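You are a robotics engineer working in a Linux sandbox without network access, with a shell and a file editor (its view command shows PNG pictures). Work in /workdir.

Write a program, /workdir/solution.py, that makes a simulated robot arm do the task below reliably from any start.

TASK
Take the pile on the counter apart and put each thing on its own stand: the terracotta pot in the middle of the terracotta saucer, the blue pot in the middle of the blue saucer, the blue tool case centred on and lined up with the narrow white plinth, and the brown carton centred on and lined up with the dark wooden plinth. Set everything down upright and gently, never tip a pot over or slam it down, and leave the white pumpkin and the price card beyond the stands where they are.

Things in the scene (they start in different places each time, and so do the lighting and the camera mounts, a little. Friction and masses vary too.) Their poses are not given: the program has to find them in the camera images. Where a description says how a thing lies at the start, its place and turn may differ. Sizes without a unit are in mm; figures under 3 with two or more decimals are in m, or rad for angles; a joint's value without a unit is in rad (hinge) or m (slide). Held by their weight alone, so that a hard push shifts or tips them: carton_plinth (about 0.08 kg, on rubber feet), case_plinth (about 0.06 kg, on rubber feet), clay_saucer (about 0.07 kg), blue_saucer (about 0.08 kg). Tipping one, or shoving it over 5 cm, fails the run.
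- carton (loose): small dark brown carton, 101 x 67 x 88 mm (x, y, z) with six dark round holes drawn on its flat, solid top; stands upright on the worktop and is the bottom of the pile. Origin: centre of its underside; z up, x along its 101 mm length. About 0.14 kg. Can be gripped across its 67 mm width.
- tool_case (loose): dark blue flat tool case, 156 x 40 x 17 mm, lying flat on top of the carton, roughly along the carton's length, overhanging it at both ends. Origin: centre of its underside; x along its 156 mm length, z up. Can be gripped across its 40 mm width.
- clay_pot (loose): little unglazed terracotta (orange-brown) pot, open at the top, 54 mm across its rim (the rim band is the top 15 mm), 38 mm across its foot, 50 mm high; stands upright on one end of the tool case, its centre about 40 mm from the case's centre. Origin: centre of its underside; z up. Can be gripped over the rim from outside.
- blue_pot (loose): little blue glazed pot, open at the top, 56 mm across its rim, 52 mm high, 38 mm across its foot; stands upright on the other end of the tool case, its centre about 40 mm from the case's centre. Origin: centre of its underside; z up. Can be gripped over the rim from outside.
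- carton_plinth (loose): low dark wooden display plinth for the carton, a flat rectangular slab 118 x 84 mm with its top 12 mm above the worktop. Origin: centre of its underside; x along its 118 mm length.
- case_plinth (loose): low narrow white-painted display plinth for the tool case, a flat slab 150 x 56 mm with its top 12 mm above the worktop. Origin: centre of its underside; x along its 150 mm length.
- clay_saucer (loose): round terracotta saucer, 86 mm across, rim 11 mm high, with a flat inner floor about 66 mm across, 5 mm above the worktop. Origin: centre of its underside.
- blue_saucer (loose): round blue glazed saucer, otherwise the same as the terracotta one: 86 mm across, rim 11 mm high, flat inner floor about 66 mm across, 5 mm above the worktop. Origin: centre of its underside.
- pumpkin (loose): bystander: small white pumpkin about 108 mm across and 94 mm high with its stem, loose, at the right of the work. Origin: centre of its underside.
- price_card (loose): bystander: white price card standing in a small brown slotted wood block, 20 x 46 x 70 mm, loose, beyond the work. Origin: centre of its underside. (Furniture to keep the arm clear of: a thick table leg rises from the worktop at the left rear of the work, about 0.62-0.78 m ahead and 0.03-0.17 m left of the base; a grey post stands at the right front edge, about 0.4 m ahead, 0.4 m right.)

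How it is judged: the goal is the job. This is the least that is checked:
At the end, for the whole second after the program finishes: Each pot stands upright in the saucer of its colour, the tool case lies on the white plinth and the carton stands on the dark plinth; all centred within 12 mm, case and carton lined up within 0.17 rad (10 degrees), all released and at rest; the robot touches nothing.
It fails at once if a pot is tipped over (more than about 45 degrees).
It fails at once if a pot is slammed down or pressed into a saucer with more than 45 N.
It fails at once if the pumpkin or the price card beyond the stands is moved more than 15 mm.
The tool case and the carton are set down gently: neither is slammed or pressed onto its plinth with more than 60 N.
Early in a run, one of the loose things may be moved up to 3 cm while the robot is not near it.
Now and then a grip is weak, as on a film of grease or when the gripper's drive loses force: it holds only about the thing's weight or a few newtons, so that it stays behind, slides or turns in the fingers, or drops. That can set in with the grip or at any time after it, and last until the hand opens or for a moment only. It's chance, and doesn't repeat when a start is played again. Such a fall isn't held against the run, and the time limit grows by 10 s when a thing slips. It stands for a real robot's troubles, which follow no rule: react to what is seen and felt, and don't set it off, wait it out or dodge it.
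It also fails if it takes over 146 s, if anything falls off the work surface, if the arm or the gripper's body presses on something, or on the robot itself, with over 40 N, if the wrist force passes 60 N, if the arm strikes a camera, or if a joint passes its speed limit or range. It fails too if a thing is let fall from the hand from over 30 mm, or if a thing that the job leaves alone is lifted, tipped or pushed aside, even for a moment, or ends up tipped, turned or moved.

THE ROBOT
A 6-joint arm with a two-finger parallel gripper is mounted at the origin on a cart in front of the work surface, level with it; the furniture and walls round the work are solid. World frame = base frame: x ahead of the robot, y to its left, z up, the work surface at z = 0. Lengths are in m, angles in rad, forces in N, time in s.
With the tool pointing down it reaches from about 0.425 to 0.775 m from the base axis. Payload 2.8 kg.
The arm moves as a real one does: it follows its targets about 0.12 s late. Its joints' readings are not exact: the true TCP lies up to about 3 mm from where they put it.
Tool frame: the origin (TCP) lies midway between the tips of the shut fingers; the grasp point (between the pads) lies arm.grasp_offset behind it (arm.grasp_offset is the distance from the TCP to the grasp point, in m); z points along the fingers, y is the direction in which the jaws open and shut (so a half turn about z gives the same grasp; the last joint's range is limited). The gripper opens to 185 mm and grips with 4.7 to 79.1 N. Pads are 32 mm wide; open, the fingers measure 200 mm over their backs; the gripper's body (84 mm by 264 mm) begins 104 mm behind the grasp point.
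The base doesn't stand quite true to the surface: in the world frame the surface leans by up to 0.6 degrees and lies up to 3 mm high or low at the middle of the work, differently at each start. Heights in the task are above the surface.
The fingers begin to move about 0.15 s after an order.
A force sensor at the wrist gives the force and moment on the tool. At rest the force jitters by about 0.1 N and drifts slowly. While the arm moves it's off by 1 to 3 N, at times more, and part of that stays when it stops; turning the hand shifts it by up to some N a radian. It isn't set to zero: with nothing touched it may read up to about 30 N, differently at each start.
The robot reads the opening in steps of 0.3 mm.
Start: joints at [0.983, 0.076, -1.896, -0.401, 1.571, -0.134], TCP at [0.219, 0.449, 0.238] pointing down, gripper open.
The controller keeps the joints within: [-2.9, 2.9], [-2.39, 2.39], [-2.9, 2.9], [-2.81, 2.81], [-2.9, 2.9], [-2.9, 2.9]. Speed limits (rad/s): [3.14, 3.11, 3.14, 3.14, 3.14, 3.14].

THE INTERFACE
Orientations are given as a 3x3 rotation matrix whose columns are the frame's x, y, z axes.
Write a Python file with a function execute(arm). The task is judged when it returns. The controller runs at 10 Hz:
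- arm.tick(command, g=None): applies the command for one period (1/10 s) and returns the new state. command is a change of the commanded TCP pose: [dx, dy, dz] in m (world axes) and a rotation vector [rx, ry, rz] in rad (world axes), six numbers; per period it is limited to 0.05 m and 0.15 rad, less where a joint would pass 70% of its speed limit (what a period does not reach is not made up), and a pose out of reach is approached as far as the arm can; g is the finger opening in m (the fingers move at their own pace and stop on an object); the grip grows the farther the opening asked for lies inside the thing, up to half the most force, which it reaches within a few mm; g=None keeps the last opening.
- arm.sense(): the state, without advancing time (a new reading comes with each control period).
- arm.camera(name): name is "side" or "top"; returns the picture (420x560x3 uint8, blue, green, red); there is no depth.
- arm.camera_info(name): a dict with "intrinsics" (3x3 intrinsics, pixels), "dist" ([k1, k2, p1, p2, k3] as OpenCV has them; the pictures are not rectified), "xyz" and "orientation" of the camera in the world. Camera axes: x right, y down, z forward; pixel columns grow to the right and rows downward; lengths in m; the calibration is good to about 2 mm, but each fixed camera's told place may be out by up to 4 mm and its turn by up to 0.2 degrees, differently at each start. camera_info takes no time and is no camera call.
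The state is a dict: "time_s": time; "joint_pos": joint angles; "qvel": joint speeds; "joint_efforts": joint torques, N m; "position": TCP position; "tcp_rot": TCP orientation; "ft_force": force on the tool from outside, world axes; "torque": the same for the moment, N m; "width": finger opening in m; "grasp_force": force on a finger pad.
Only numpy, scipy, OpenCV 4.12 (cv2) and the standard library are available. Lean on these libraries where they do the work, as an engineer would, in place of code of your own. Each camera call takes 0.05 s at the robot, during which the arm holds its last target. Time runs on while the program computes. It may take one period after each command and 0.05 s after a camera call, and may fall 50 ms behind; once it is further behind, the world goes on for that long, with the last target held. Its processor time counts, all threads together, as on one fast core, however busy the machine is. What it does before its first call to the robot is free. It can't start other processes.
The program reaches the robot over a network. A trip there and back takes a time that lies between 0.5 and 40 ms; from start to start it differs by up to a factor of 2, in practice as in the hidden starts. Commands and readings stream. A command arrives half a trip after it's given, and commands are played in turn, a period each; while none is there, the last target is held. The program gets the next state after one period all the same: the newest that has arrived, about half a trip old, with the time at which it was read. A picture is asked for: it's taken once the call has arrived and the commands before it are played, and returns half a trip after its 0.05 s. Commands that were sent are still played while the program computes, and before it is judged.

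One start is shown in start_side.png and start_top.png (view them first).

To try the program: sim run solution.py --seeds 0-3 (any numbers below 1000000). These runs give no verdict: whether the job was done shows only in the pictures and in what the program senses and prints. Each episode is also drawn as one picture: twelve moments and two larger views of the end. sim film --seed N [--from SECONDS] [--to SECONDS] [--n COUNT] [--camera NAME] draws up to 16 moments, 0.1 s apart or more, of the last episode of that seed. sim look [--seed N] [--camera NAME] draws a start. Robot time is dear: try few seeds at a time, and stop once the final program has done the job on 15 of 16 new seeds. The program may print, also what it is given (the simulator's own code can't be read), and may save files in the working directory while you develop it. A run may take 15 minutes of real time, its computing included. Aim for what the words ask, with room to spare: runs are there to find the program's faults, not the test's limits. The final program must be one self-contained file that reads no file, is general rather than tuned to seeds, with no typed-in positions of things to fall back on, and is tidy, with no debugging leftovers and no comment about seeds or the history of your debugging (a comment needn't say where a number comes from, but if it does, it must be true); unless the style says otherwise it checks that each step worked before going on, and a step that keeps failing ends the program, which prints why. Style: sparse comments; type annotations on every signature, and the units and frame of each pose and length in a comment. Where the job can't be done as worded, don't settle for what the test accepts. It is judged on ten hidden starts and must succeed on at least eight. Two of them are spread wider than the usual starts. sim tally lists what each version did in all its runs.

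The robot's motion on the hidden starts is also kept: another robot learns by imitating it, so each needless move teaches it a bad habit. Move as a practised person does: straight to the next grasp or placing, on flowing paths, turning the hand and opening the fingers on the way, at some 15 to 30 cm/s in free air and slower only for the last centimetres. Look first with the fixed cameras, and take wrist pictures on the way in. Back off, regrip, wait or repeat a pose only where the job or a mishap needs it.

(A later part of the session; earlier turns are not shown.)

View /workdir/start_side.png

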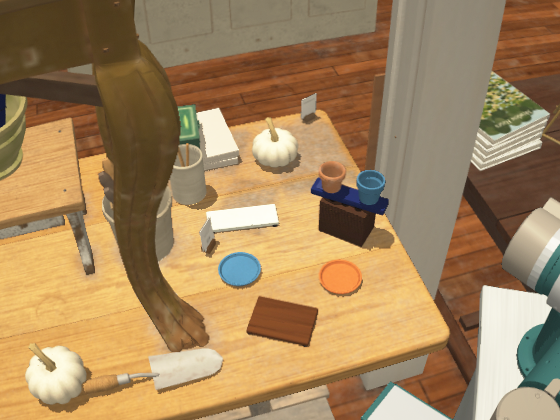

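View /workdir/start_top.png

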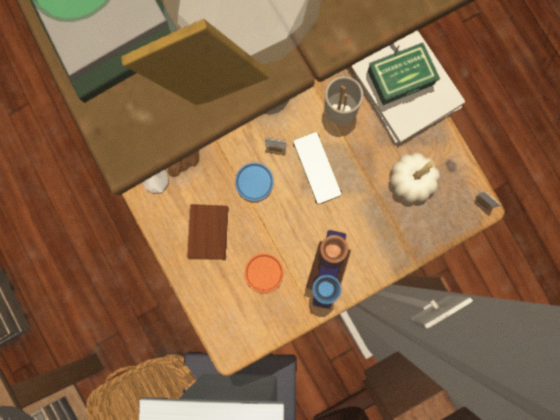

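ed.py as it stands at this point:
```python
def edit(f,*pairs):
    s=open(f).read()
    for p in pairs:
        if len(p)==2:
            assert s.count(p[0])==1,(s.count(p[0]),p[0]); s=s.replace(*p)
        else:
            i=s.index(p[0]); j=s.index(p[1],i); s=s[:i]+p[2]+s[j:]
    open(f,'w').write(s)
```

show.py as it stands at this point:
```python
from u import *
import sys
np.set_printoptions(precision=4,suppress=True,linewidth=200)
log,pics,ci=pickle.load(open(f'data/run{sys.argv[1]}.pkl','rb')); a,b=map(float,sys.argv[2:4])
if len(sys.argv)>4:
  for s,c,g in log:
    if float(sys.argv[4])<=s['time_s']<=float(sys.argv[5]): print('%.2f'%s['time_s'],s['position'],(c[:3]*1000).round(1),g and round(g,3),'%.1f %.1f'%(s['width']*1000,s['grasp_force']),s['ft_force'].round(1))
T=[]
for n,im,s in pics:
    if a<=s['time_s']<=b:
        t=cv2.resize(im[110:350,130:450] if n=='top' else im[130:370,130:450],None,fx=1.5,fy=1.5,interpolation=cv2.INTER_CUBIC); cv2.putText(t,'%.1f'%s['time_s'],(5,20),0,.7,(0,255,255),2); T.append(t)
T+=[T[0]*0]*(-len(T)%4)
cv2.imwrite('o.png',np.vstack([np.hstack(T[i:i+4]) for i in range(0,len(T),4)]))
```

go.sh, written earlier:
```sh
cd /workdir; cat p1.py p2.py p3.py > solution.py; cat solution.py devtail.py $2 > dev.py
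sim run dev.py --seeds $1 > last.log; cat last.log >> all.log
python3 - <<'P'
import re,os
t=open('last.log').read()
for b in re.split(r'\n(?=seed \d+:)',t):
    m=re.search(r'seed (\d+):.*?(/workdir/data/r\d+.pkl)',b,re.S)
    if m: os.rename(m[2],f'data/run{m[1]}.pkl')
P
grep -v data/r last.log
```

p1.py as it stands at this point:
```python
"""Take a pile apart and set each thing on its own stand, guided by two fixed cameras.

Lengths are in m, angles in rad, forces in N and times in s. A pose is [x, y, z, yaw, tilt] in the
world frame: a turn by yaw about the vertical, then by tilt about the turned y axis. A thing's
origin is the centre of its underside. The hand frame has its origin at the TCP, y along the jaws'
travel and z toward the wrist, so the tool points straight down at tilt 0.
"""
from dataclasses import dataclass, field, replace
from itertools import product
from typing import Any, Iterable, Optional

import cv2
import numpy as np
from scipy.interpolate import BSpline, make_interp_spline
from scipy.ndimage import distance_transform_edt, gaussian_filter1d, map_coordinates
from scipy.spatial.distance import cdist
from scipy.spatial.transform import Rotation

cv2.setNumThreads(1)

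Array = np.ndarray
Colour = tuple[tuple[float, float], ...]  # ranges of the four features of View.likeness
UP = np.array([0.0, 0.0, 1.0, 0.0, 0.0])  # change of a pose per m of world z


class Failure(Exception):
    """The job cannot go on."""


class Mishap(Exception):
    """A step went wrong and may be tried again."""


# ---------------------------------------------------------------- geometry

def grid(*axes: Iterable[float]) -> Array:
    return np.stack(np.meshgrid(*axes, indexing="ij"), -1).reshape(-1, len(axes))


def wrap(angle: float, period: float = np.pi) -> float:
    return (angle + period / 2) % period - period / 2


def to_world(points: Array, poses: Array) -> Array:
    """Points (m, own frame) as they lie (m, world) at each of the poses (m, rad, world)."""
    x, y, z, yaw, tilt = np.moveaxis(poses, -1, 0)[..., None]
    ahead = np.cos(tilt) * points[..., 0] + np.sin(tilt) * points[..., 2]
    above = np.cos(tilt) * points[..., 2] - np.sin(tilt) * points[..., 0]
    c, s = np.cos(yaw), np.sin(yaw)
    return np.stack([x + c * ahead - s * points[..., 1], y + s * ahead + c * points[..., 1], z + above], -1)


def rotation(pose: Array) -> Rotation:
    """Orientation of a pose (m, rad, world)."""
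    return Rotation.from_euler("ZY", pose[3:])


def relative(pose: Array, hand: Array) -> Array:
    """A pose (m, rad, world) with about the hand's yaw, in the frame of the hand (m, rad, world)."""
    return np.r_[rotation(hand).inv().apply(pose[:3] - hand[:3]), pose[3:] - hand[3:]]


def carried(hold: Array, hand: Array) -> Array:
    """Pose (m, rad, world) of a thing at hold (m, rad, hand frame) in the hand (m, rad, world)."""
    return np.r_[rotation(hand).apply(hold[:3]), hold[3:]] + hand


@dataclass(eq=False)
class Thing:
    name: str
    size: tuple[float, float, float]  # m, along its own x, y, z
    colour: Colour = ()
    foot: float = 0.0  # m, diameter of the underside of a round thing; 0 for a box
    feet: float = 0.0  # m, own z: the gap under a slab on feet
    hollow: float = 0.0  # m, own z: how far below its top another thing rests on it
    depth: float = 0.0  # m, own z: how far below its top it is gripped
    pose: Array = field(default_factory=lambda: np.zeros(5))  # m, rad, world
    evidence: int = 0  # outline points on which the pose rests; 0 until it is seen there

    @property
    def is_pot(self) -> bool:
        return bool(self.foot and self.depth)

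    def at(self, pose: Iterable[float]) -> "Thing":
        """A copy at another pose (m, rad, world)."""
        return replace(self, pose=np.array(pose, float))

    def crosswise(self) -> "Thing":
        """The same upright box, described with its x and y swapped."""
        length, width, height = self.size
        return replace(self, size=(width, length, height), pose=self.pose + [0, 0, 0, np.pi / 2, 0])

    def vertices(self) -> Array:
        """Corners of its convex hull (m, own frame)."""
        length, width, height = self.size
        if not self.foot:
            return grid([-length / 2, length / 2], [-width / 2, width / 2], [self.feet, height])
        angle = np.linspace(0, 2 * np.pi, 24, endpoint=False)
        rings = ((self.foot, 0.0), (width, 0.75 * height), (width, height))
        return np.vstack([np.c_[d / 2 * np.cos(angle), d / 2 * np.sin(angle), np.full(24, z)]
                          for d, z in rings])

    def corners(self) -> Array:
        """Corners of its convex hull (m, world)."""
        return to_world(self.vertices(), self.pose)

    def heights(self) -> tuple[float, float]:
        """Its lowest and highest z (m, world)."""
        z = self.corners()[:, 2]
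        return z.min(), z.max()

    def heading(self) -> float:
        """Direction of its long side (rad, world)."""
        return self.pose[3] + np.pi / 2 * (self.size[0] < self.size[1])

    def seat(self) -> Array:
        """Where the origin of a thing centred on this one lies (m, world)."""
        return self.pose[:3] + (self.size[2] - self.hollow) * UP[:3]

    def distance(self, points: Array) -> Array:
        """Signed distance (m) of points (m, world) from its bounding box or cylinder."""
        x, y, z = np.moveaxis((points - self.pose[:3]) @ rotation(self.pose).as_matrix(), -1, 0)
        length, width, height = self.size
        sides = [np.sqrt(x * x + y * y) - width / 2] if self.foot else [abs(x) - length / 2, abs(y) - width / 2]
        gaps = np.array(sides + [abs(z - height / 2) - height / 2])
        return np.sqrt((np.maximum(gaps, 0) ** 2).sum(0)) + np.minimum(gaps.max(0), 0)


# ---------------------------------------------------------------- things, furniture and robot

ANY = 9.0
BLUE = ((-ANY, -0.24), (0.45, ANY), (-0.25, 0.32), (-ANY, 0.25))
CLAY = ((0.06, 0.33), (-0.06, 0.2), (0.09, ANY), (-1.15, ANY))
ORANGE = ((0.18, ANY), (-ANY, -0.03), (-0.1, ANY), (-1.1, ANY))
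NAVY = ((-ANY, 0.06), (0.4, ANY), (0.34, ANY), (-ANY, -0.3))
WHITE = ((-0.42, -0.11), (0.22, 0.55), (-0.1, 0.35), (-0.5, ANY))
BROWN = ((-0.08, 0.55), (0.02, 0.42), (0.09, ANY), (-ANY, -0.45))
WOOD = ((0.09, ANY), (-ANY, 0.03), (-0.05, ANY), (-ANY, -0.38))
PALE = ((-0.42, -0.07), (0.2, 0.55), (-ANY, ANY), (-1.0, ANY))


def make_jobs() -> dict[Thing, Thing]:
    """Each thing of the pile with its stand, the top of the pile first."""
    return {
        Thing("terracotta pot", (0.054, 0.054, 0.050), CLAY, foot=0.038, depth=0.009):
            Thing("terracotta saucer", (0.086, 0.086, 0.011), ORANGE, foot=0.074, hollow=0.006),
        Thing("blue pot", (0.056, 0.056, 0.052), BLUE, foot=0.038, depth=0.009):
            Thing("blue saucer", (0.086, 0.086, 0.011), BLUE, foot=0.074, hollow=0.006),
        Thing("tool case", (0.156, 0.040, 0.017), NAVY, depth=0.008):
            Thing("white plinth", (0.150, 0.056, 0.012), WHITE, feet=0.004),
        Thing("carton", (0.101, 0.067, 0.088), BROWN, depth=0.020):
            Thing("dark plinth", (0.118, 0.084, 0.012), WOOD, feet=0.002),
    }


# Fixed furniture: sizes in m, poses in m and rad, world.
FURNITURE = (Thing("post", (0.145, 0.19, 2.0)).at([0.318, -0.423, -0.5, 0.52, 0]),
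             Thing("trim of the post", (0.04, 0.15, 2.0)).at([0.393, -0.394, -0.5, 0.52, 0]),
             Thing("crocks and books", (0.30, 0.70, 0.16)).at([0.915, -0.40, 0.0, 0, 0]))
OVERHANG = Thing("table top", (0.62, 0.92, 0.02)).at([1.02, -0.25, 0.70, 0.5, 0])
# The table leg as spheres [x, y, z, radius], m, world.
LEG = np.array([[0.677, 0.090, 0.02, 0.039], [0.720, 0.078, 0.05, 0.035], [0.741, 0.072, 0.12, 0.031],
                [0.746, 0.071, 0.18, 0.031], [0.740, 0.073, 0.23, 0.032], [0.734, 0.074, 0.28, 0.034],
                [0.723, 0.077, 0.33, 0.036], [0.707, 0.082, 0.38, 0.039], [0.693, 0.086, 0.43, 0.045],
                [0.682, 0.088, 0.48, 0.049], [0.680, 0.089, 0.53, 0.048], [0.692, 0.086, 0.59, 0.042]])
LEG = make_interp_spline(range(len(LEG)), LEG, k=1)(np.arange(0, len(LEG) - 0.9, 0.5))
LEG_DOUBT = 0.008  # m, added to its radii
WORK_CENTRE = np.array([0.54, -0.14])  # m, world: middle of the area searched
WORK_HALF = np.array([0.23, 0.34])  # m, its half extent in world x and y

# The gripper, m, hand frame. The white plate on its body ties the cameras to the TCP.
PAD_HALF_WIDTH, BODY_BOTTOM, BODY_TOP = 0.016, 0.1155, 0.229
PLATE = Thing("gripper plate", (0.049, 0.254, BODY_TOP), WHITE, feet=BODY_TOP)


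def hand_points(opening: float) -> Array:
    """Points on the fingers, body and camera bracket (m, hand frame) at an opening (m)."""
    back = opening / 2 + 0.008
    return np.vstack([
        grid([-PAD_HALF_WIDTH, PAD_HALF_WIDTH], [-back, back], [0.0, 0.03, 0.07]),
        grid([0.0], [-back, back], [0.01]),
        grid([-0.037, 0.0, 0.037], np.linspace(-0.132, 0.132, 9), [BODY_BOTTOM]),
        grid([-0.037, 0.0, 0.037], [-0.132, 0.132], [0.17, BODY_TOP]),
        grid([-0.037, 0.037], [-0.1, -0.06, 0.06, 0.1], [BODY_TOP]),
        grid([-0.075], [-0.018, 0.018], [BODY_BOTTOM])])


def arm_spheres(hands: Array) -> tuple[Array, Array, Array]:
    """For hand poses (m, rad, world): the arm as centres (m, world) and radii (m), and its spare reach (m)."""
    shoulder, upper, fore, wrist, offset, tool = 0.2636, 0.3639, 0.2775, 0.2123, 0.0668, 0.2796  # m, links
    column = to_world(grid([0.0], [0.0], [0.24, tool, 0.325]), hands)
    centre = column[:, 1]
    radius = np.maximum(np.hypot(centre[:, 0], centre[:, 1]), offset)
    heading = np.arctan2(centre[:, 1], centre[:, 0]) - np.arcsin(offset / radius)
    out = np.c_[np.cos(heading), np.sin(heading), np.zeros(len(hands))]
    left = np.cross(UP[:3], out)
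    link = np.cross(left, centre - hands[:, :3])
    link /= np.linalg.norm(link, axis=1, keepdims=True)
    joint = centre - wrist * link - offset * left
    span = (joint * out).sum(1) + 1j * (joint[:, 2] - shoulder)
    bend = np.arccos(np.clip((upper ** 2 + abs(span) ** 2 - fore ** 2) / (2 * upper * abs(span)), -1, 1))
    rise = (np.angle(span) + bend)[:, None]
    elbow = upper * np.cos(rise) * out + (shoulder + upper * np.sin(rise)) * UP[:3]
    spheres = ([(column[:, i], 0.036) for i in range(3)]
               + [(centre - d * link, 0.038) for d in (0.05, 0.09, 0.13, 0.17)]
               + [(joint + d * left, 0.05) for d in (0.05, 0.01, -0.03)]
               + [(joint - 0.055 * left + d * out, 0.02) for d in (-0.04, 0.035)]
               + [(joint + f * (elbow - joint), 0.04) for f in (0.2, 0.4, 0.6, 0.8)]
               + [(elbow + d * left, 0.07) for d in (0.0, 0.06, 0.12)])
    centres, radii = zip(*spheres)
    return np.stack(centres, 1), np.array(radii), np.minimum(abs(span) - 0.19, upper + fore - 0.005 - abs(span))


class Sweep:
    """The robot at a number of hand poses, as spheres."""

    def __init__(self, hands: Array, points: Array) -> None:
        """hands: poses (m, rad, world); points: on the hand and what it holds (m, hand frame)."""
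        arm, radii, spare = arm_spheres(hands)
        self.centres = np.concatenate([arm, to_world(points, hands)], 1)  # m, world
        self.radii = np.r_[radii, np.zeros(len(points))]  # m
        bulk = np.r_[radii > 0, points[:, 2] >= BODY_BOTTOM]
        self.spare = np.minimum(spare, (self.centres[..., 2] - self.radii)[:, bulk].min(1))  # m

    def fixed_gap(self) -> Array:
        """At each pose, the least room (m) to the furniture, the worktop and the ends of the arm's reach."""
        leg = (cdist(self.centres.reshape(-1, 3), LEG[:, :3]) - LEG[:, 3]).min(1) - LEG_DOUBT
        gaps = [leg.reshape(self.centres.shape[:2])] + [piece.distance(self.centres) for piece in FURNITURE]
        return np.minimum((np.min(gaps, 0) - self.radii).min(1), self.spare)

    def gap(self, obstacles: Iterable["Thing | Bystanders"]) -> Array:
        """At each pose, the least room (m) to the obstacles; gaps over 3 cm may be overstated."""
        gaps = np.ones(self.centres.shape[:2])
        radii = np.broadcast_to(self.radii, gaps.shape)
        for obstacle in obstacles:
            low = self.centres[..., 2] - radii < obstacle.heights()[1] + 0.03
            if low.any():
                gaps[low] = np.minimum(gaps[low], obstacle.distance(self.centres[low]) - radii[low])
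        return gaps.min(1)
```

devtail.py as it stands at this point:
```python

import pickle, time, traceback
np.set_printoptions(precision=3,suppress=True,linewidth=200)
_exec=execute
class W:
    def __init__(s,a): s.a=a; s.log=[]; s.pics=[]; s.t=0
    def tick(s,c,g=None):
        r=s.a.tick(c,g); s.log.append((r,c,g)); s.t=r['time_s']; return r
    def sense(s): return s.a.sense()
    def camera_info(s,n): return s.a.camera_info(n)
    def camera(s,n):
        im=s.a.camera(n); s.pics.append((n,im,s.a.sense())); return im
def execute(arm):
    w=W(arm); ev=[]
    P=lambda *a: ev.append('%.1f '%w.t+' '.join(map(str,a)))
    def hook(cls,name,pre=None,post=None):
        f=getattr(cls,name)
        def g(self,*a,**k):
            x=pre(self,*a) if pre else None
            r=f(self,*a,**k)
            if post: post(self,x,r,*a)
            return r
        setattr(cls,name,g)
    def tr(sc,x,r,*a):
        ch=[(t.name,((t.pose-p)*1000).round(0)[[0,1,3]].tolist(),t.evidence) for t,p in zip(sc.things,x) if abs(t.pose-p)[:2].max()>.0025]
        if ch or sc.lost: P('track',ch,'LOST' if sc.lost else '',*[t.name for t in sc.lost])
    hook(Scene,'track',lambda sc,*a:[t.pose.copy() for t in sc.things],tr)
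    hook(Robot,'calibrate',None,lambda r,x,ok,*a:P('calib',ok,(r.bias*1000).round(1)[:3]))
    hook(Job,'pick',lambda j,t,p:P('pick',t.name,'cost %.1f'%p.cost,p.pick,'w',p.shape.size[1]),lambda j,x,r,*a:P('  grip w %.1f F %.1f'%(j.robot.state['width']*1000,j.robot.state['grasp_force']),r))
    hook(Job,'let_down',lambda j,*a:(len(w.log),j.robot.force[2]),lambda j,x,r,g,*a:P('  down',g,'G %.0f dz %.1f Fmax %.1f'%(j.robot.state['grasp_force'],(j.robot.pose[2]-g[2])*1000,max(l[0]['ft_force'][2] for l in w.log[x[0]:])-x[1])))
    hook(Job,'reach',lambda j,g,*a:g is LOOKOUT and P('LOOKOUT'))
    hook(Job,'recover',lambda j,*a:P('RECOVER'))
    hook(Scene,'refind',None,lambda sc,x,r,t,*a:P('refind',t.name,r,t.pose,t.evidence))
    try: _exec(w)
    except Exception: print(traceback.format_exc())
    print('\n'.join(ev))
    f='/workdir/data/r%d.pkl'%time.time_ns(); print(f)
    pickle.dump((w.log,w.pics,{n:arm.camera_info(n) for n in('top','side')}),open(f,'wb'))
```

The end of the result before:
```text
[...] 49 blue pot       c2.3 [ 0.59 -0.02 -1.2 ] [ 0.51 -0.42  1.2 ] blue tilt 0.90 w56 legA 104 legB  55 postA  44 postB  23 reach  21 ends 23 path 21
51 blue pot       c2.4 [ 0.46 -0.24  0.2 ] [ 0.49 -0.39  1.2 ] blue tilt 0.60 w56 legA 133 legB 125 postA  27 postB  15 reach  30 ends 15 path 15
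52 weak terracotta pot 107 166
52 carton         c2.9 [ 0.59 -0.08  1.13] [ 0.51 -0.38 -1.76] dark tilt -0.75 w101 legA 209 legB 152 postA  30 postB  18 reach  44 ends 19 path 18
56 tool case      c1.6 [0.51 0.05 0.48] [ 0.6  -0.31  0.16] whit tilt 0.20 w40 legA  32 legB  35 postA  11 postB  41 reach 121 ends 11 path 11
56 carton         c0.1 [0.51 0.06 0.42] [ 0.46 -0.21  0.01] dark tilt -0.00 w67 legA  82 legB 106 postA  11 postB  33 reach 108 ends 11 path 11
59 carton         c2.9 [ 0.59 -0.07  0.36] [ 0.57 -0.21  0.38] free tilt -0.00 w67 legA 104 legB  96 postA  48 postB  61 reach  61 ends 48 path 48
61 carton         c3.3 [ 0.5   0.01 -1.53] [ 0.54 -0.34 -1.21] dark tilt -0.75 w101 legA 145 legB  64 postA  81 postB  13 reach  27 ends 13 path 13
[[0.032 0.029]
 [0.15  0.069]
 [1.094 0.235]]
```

```bash
cd /workdir; set -e; python3 - <<'E'
from ed import edit
edit('p1.py',("    return np.stack(centres, 1), np.array(radii), np.minimum(abs(span) - 0.19, upper + fore - 0.005 - abs(span))",
'''    ahead = to_world(np.eye(1, 3), hands)[:, 0] - hands[:, :3]
    last_joint = np.arccos(np.clip((link * ahead).sum(1), -1, 1))
    spare = np.min([abs(span) - 0.19, upper + fore - 0.005 - abs(span), 0.1 * (2.85 - last_joint)], 0)
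    return np.stack(centres, 1), np.array(radii), spare'''))
edit('devtail.py',("P=lambda *a: ev.append(","P=lambda *a: print("),("    print('\\n'.join(ev))\n",""),
(",lambda j,x,r,*a:P('  grip w %.1f F %.1f'%(j.robot.state['width']*1000,j.robot.state['grasp_force']),r))",")"),("'w',p.shape.size[1])","'w',p.shape.size[1],p.stand.name)"))
E
time bash go.sh 32,35,44,49,52,59
```

```text
seed 32: ran (39.23 s, 1.82 s of it while the program computed)
  peaks (forces smoothed over 0.04 s; joint_speed as a share of its limit): {'wrist_N': 18.9, 'joint_speed': 0.44}
  printed:
    0.0 pick blue pot cost 0.1 [ 0.656 -0.111  0.134  0.4    0.   ] w 0.056 blue saucer
    4.1 calib True [ 2.7  4.  -1.7]
    4.1 track [('dark plinth', [-8.0, -27.0, 4.0], 166)] 
    9.4   down [ 0.5   -0.204  0.035  0.4   -0.003] G 40 dz -0.0 Fmax 7.2
    9.7 pick terracotta pot cost 0.0 [ 0.575 -0.118  0.132  0.2    0.   ] w 0.054 terracotta saucer
    15.6   down [ 0.662 -0.241  0.034  0.2   -0.003] G 40 dz 1.2 Fmax 2.9
    15.9 pick tool case cost 0.2 [ 0.615 -0.113  0.094  0.085  0.1  ] w 0.04 white plinth
    22.1   down [ 0.421 -0.017  0.019  0.127  0.097] G 40 dz -1.3 Fmax 7.8
    22.4 track [('tool case', [2.0, 3.0, -10.0], 71)] 
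    22.4 pick carton cost 3.3 [ 0.617 -0.114  0.054  0.151  0.   ] w 0.067 free spot
    28.8   down [ 0.493 -0.092  0.056  0.151 -0.004] G 40 dz -0.5 Fmax 3.2
    29.1 pick carton cost 1.9 [ 0.483 -0.093  0.058  0.141  0.75 ] w 0.067 dark plinth
    36.2   down [ 0.511 -0.362  0.071  0.197  0.747] G 40 dz -0.7 Fmax 12.5
    terracotta pot: on its stand, 0.8 mm and 0.00 rad off
    blue pot: on its stand, 0.2 mm and 0.00 rad off
    tool case: on its stand, 1.6 mm and 0.01 rad off
    carton: on its stand, 2.3 mm and 0.02 rad off
seed 35: ran (32.42 s, 1.1 s of it while the program computed)
  peaks (forces smoothed over 0.04 s; joint_speed as a share of its limit): {'wrist_N': 12.83, 'joint_speed': 0.44}
  printed:
    0.0 pick terracotta pot cost 0.1 [ 0.558 -0.15   0.132  0.2    0.   ] w 0.054 terracotta saucer
    3.9 calib True [ 0.   0.9 -0.4]
    5.1 track [('terracotta saucer', [-17.0, 21.0, -0.0], 131)] 
    8.7   down [ 0.464  0.082  0.033  0.2   -0.003] G 40 dz 2.0 Fmax 6.0
    9.0 pick blue pot cost 0.3 [ 0.489 -0.189  0.134  0.2    0.1  ] w 0.056 blue saucer
    15.5   down [ 0.389 -0.233  0.036  0.6    0.096] G 40 dz 0.7 Fmax 9.3
    15.8 pick tool case cost 3.8 [ 0.523 -0.167  0.101  2.066  0.6  ] w 0.156 white plinth
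    22.8   down [ 0.504 -0.332  0.027  1.467  0.599] G 40 dz -1.0 Fmax 4.2
    23.1 pick carton cost 0.1 [ 0.527 -0.172  0.054  0.406  0.   ] w 0.067 dark plinth
    29.4   down [ 0.54  -0.045  0.068  0.344 -0.004] G 18 dz 0.3 Fmax 2.6
    29.7 track [('carton', [2.0, -4.0, 12.0], 71)] 
    terracotta pot: on its stand, 1.4 mm and 0.00 rad off
    blue pot: on its stand, 1.3 mm and 0.00 rad off
    tool case: on its stand, 1.0 mm and 0.00 rad off
    carton: on its stand, 6.0 mm and 0.00 rad off
seed 44: ran (36.58 s, 1.18 s of it while the program computed)
  peaks (forces smoothed over 0.04 s; joint_speed as a share of its limit): {'wrist_N': 12.18, 'joint_speed': 0.36}
  printed:
    0.0 pick terracotta pot cost 0.5 [ 0.576 -0.308  0.133  0.4    0.3  ] w 0.054 terracotta saucer
    4.6 calib True [ 4.4 -2.7  1.8]
    4.6 track [('dark plinth', [-22.0, -10.0, -6.0], 174)] 
    10.0   down [ 0.508 -0.016  0.034  0.4    0.297] G 40 dz -2.1 Fmax 5.1
    10.3 pick blue pot cost 0.9 [ 0.503 -0.331  0.135  1.2    0.3  ] w 0.056 blue saucer
    17.6   down [ 0.666 -0.25   0.036  0.     0.299] G 40 dz 1.4 Fmax 4.0
    17.9 pick tool case cost 0.7 [ 0.543 -0.316  0.099  0.292  0.45 ] w 0.04 white plinth
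    24.0   down [ 0.518 -0.19   0.025  0.047  0.447] G 40 dz -1.6 Fmax 8.6
    24.3 track [('tool case', [1.0, 3.0, 29.0], 35)] 
    24.3 pick carton cost 3.4 [ 0.547 -0.318  0.054 -1.253 -0.2  ] w 0.101 dark plinth
    27.7 track [('tool case', [-0.0, -4.0, -31.0], 111)] 
    33.5   down [ 0.671 -0.057  0.068  1.574 -0.203] G 40 dz -1.6 Fmax 6.2
    33.8 track [('tool case', [-0.0, 3.0, -55.0], 105)] 
    terracotta pot: on its stand, 0.8 mm and 0.00 rad off
    blue pot: on its stand, 1.9 mm and 0.00 rad off
    tool case: on its stand, 1.6 mm and 0.05 rad off
    carton: on its stand, 2.4 mm and 0.00 rad off
seed 49: ran (35.57 s, 1.6 s of it while the program computed)
  peaks (forces smoothed over 0.04 s; joint_speed as a share of its limit): {'wrist_N': 15.82, 'joint_speed': 0.57}
  printed:
    0.0 pick terracotta pot cost 0.1 [ 0.525 -0.064  0.132  0.2    0.   ] w 0.054 terracotta saucer
    3.8 calib True [ 2.7 -0.4  1. ]
    3.8 track [('blue saucer', [-17.0, -3.0, 0.0], 80)] 
    8.7   down [ 0.423 -0.167  0.033  0.2   -0.003] G 40 dz 0.1 Fmax 10.6
    9.0 pick blue pot cost 8.2 [ 0.591 -0.024  0.138 -1.     0.75 ] w 0.056 blue saucer
    18.6   down [ 0.487 -0.425  0.039  1.     0.747] G 40 dz -3.2 Fmax 6.2
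    18.9 pick tool case cost 0.1 [ 0.561 -0.048  0.092  0.426  0.   ] w 0.04 white plinth
    25.8   down [ 0.512  0.063  0.018  0.177 -0.003] G 40 dz 0.6 Fmax 8.2
    26.1 track [('tool case', [1.0, 4.0, -9.0], 71)] 
    26.1 pick carton cost 0.2 [ 0.561 -0.045  0.054  0.399  0.1  ] w 0.067 dark plinth
    28.5 track [('tool case', [0.0, -3.0, -6.0], 63)] 
    32.5   down [ 0.58  -0.264  0.068  0.394  0.097] G 39 dz -2.4 Fmax 7.2
    terracotta pot: on its stand, 1.5 mm and 0.00 rad off
    blue pot: on its stand, 1.1 mm and 0.00 rad off
    tool case: on its stand, 2.3 mm and 0.00 rad off
    carton: on its stand, 1.2 mm and 0.01 rad off
seed 52: ran (34.33 s, 1.43 s of it while the program computed)
  peaks (forces smoothed over 0.04 s; joint_speed as a share of its limit): {'wrist_N': 12.47, 'joint_speed': 0.45}
  printed:
    0.0 pick terracotta pot cost 0.1 [ 0.625 -0.106  0.132  0.2    0.   ] w 0.054 terracotta saucer
    3.8 calib True [ 2.5 -0.9  4.1]
    5.0 track [('dark plinth', [-1.0, 25.0, -3.0], 172)] 
    8.9   down [ 0.488 -0.167  0.033  0.2   -0.003] G 40 dz 0.9 Fmax 9.5
    9.2 pick blue pot cost 0.0 [ 0.553 -0.073  0.134  0.2    0.   ] w 0.056 blue saucer
    11.6 track [('terracotta pot', [1.0, -3.0, -0.0], 95)] 
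    15.1   down [ 0.429 -0.048  0.036  0.2   -0.004] G 40 dz 1.3 Fmax 6.1
    15.4 pick tool case cost 0.1 [ 0.589 -0.089  0.092 -0.395  0.   ] w 0.04 white plinth
    21.8   down [ 0.62  -0.254  0.018  0.083 -0.004] G 40 dz -0.8 Fmax 6.3
    22.1 pick carton cost 2.4 [ 0.592 -0.083  0.056  1.118 -0.6  ] w 0.101 dark plinth
    31.2   down [ 0.506 -0.355  0.07  -1.763 -0.603] G 40 dz -0.5 Fmax 2.2
    31.5 track [('carton', [1.0, -3.0, 13.0], 85), ('tool case', [2.0, -3.0, -5.0], 83)] 
    terracotta pot: on its stand, 5.2 mm and 0.00 rad off
    blue pot: on its stand, 1.9 mm and 0.00 rad off
    tool case: on its stand, 4.6 mm and 0.00 rad off
    carton: on its stand, 3.4 mm and 0.02 rad off
seed 59: ran (37.82 s, 1.45 s of it while the program computed)
  peaks (forces smoothed over 0.04 s; joint_speed as a share of its limit): {'wrist_N': 17.53, 'joint_speed': 0.45}
  printed:
    0.0 pick terracotta pot cost 0.2 [ 0.627 -0.051  0.132  0.8    0.   ] w 0.054 terracotta saucer
    3.7 calib True [-0.2 -2.4  2.4]
    3.7 track [('terracotta saucer', [23.0, -0.0, -0.0], 66)] 
    4.9 track [('terracotta saucer', [3.0, 1.0, 0.0], 90)] 
    8.9   down [ 0.553  0.085  0.033  0.8   -0.003] G 35 dz -0.5 Fmax 3.5
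    9.2 pick blue pot cost 0.3 [ 0.549 -0.079  0.134  0.4    0.1  ] w 0.056 blue saucer
    15.4   down [ 0.63  -0.295  0.036  0.4    0.097] G 40 dz 2.5 Fmax 5.1
    15.7 pick tool case cost 0.0 [ 0.589 -0.067  0.092  0.328  0.   ] w 0.04 white plinth
    18.3 track [('blue pot', [2.0, -3.0, -0.0], 37)] 
    22.0   down [ 0.439 -0.159  0.018  0.222 -0.003] G 40 dz 0.1 Fmax 11.8
    22.3 track [('tool case', [1.0, -4.0, 10.0], 69)] 
    22.3 pick carton cost 2.9 [ 0.587 -0.07   0.054  0.354  0.   ] w 0.067 free spot
    28.2   down [ 0.573 -0.211  0.056  0.381 -0.003] G 40 dz 1.1 Fmax 2.4
    28.6 track [('carton', [0.0, -4.0, -11.0], 65)] 
    28.6 pick carton cost 1.3 [ 0.564 -0.219  0.058  0.37   0.75 ] w 0.067 dark plinth
    34.9   down [ 0.478 -0.359  0.071  0.379  0.747] G 40 dz -0.0 Fmax 9.3
    36.3 track [('carton', [-1.0, -3.0, -9.0], 65)] 
    terracotta pot: on its stand, 2.1 mm and 0.00 rad off
    blue pot: on its stand, 3.6 mm and 0.00 rad off
    tool case: on its stand, 4.3 mm and 0.01 rad off
    carton: on its stand, 4.5 mm and 0.02 rad off
seed 32 drawn, picture: /workdir/pics/film_87_32.png
seed 35 drawn, picture: /workdir/pics/film_87_35.png
seed 44 drawn, picture: /workdir/pics/film_87_44.png
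seed 49 drawn, picture: /workdir/pics/film_87_49.png
seed 52 drawn, picture: /workdir/pics/film_87_52.png
seed 59 drawn, picture: /workdir/pics/film_87_59.png
6 run

real	4m42.697s
user	0m0.098s
sys	0m0.023s
```

View /workdir/pics/film_87_49.png

```bash
cd /workdir; python3 show.py 44 27 37 27.5 32.5
```

View /workdir/o.png

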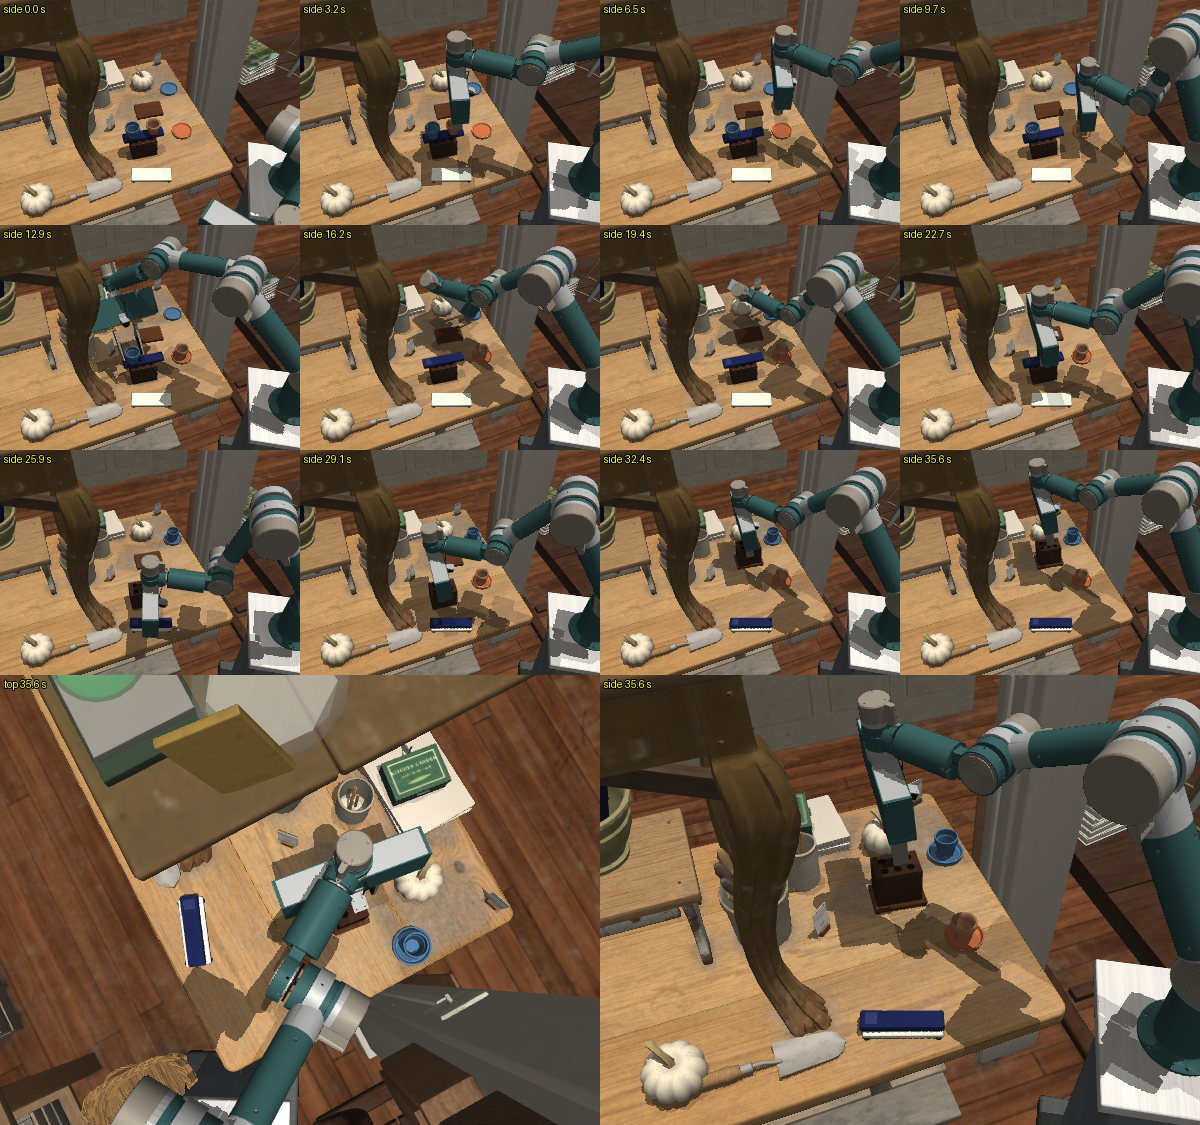

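```text
27.58 [ 0.5445 -0.3136  0.0548] [0. 0. 0.] 0.093 124.8 0.0 [ 3.9 -3.3  2.4]
27.68 [ 0.5442 -0.3143  0.0544] [0. 0. 0.] None 123.8 0.0 [ 4.  -2.8  2.9]
27.94 [ 0.5438 -0.3151  0.0542] [0. 0. 0.] None 99.9 39.5 [ 2.6 -1.2  6.9]
28.04 [ 0.5438 -0.3151  0.0542] [0.  0.  0.8] None 99.9 39.6 [ 2.1 -1.   7.8]
28.14 [ 0.5438 -0.3151  0.0542] [0.  0.  3.4] None 99.9 39.6 [ 2.2 -1.3  7.9]
28.24 [ 0.5431 -0.3146  0.0542] [0.  0.  6.8] None 99.9 39.5 [ 4.3 -3.4  2.3]
28.34 [ 0.5413 -0.3135  0.0575] [-0.   0.  13.7] None 99.9 39.5 [ 4.  -3.  -0.3]
28.44 [ 0.5398 -0.3125  0.0674] [ 0.1  0.3 19.5] None 99.9 39.5 [ 3.6 -3.1 -0.4]
28.54 [ 0.54   -0.3126  0.0844] [ 0.9  2.  17.5] None 99.9 39.5 [ 4.3 -3.  -0.3]
28.64 [ 0.541  -0.3132  0.1038] [ 2.7  5.6 11.5] None 99.9 39.5 [ 4.4 -3.3  1.2]
28.74 [ 0.5427 -0.3112  0.119 ] [4.  8.5 7.1] None 99.9 39.5 [ 3.9 -3.8  1.8]
28.84 [ 0.5465 -0.3052  0.129 ] [4.4 9.4 4.1] None 99.9 39.5 [ 4.  -3.2  0.9]
28.94 [ 0.5521 -0.2974  0.1361] [4.5 9.5 2.3] None 99.9 39.5 [ 4.7 -3.9  1.4]
29.04 [ 0.5554 -0.2874  0.1378] [4.5 9.5 1.2] None 99.9 39.5 [ 3.5 -2.6  1. ]
29.14 [ 0.5597 -0.2777  0.139 ] [4.5 9.5 0.5] None 99.9 39.5 [ 4.5 -2.6  0.9]
29.24 [ 0.5642 -0.2682  0.1397] [ 4.5  9.5 -0. ] None 99.9 39.5 [ 4.3 -3.   0.6]
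29.34 [ 0.5687 -0.2587  0.1399] [ 4.5  9.5 -0.3] None 99.9 39.5 [ 3.7 -3.3  1.2]
29.44 [ 0.5732 -0.2492  0.1396] [ 4.5  9.5 -0.4] None 99.9 39.5 [ 5.3 -2.4  1.2]
29.54 [ 0.5778 -0.2398  0.1396] [ 4.5  9.5 -0.4] None 99.9 39.5 [ 4.3 -2.6  0.6]
29.64 [ 0.5823 -0.2303  0.1398] [ 4.5  9.5 -0.4] None 99.9 39.5 [ 4.1 -2.8  0.4]
29.74 [ 0.5856 -0.2201  0.1386] [ 4.5  9.5 -0.4] None 99.9 39.5 [ 4.3 -2.3  1. ]
29.84 [ 0.59   -0.2107  0.1389] [ 4.5  9.5 -0.4] None 99.9 39.5 [ 4.1 -2.8  1.3]
29.94 [ 0.5949 -0.2014  0.1396] [ 4.5  9.5 -0.4] None 99.9 39.5 [ 3.5 -2.8  1.5]
30.04 [ 0.5995 -0.1919  0.1393] [ 4.5  9.5 -0.4] None 99.9 39.5 [ 3.6 -2.   0.7]
30.14 [ 0.604  -0.1824  0.1389] [ 4.5  9.5 -0.4] None 99.9 39.5 [ 4.3 -2.1  1.3]
30.24 [ 0.6085 -0.173   0.1384] [ 4.5  9.5 -0.4] None 99.9 39.5 [ 4.7 -2.3  1.2]
30.34 [ 0.6131 -0.1635  0.1381] [ 4.5  9.5 -0.4] None 99.9 39.5 [ 3.5 -2.2  0. ]
30.44 [ 0.6176 -0.1541  0.1377] [ 4.5  9.5 -0.4] None 99.9 39.5 [ 4.  -1.9  0.3]
30.54 [ 0.6222 -0.1446  0.1373] [ 4.5  9.5 -0.4] None 99.9 39.5 [ 3.8 -2.3  1.2]
30.64 [ 0.6267 -0.1352  0.1369] [ 4.5  9.5 -0.4] None 99.9 39.5 [ 4.6 -2.   1.4]
30.74 [ 0.6313 -0.1257  0.1365] [ 4.5  9.5 -0.6] None 99.9 39.5 [ 3.6 -2.   1.1]
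30.84 [ 0.6359 -0.1163  0.136 ] [ 4.5  9.5 -0.9] None 99.9 39.5 [ 4.6 -2.4  1.1]
30.94 [ 0.6405 -0.1069  0.1353] [ 4.5  9.5 -1.3] None 99.9 39.5 [ 3.9 -2.3  1. ]
31.04 [ 0.6451 -0.0975  0.1342] [ 4.5  9.5 -2. ] None 99.9 39.5 [ 3.4 -2.5  1.3]
31.14 [ 0.6497 -0.088   0.1325] [ 4.4  9.4 -3. ] None 99.9 39.5 [ 3.8 -2.1  0.8]
31.24 [ 0.6543 -0.0786  0.1301] [ 4.   8.5 -4.7] None 99.9 39.5 [ 4.2 -2.   1.9]
31.34 [ 0.659  -0.0695  0.1264] [ 2.7  5.7 -7.6] None 99.9 39.5 [ 4.8 -2.   1.2]
31.44 [ 0.6629 -0.0623  0.1206] [  1.    2.1 -11.6] None 99.9 39.5 [ 4.7 -1.7  1.5]
31.54 [ 0.6633 -0.058   0.11  ] [  0.2   0.3 -10.9] None 99.9 39.5 [ 3.4 -1.5 -0.3]
31.64 [ 0.6665 -0.0569  0.1009] [ 0.  -0.  -5.8] None 99.9 39.5 [ 5.6 -2.6  1.3]
31.74 [ 0.6668 -0.0558  0.0923] [ 0.   0.  -1.2] None 99.9 39.5 [ 4.3 -2.2 -0.4]
32.01 [ 0.6671 -0.0541  0.0877] [ 0.   0.  -3.5] None 99.9 39.5 [ 3.9 -1.7  1.3]
32.11 [ 0.6675 -0.054   0.0861] [ 0.   0.  -3.5] None 99.9 39.5 [ 4.3 -1.8  1.7]
32.21 [ 0.6669 -0.0537  0.0819] [ 0.   0.  -3.3] None 99.9 39.5 [ 4.  -2.2  0.9]
32.31 [ 0.6666 -0.0536  0.0779] [ 0.   0.  -2.4] None 99.9 39.5 [ 3.9 -1.9  0.7]
32.41 [ 0.6665 -0.0535  0.075 ] [ 0.   0.  -1.8] None 99.9 39.5 [ 4.  -2.1  0.9]
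```

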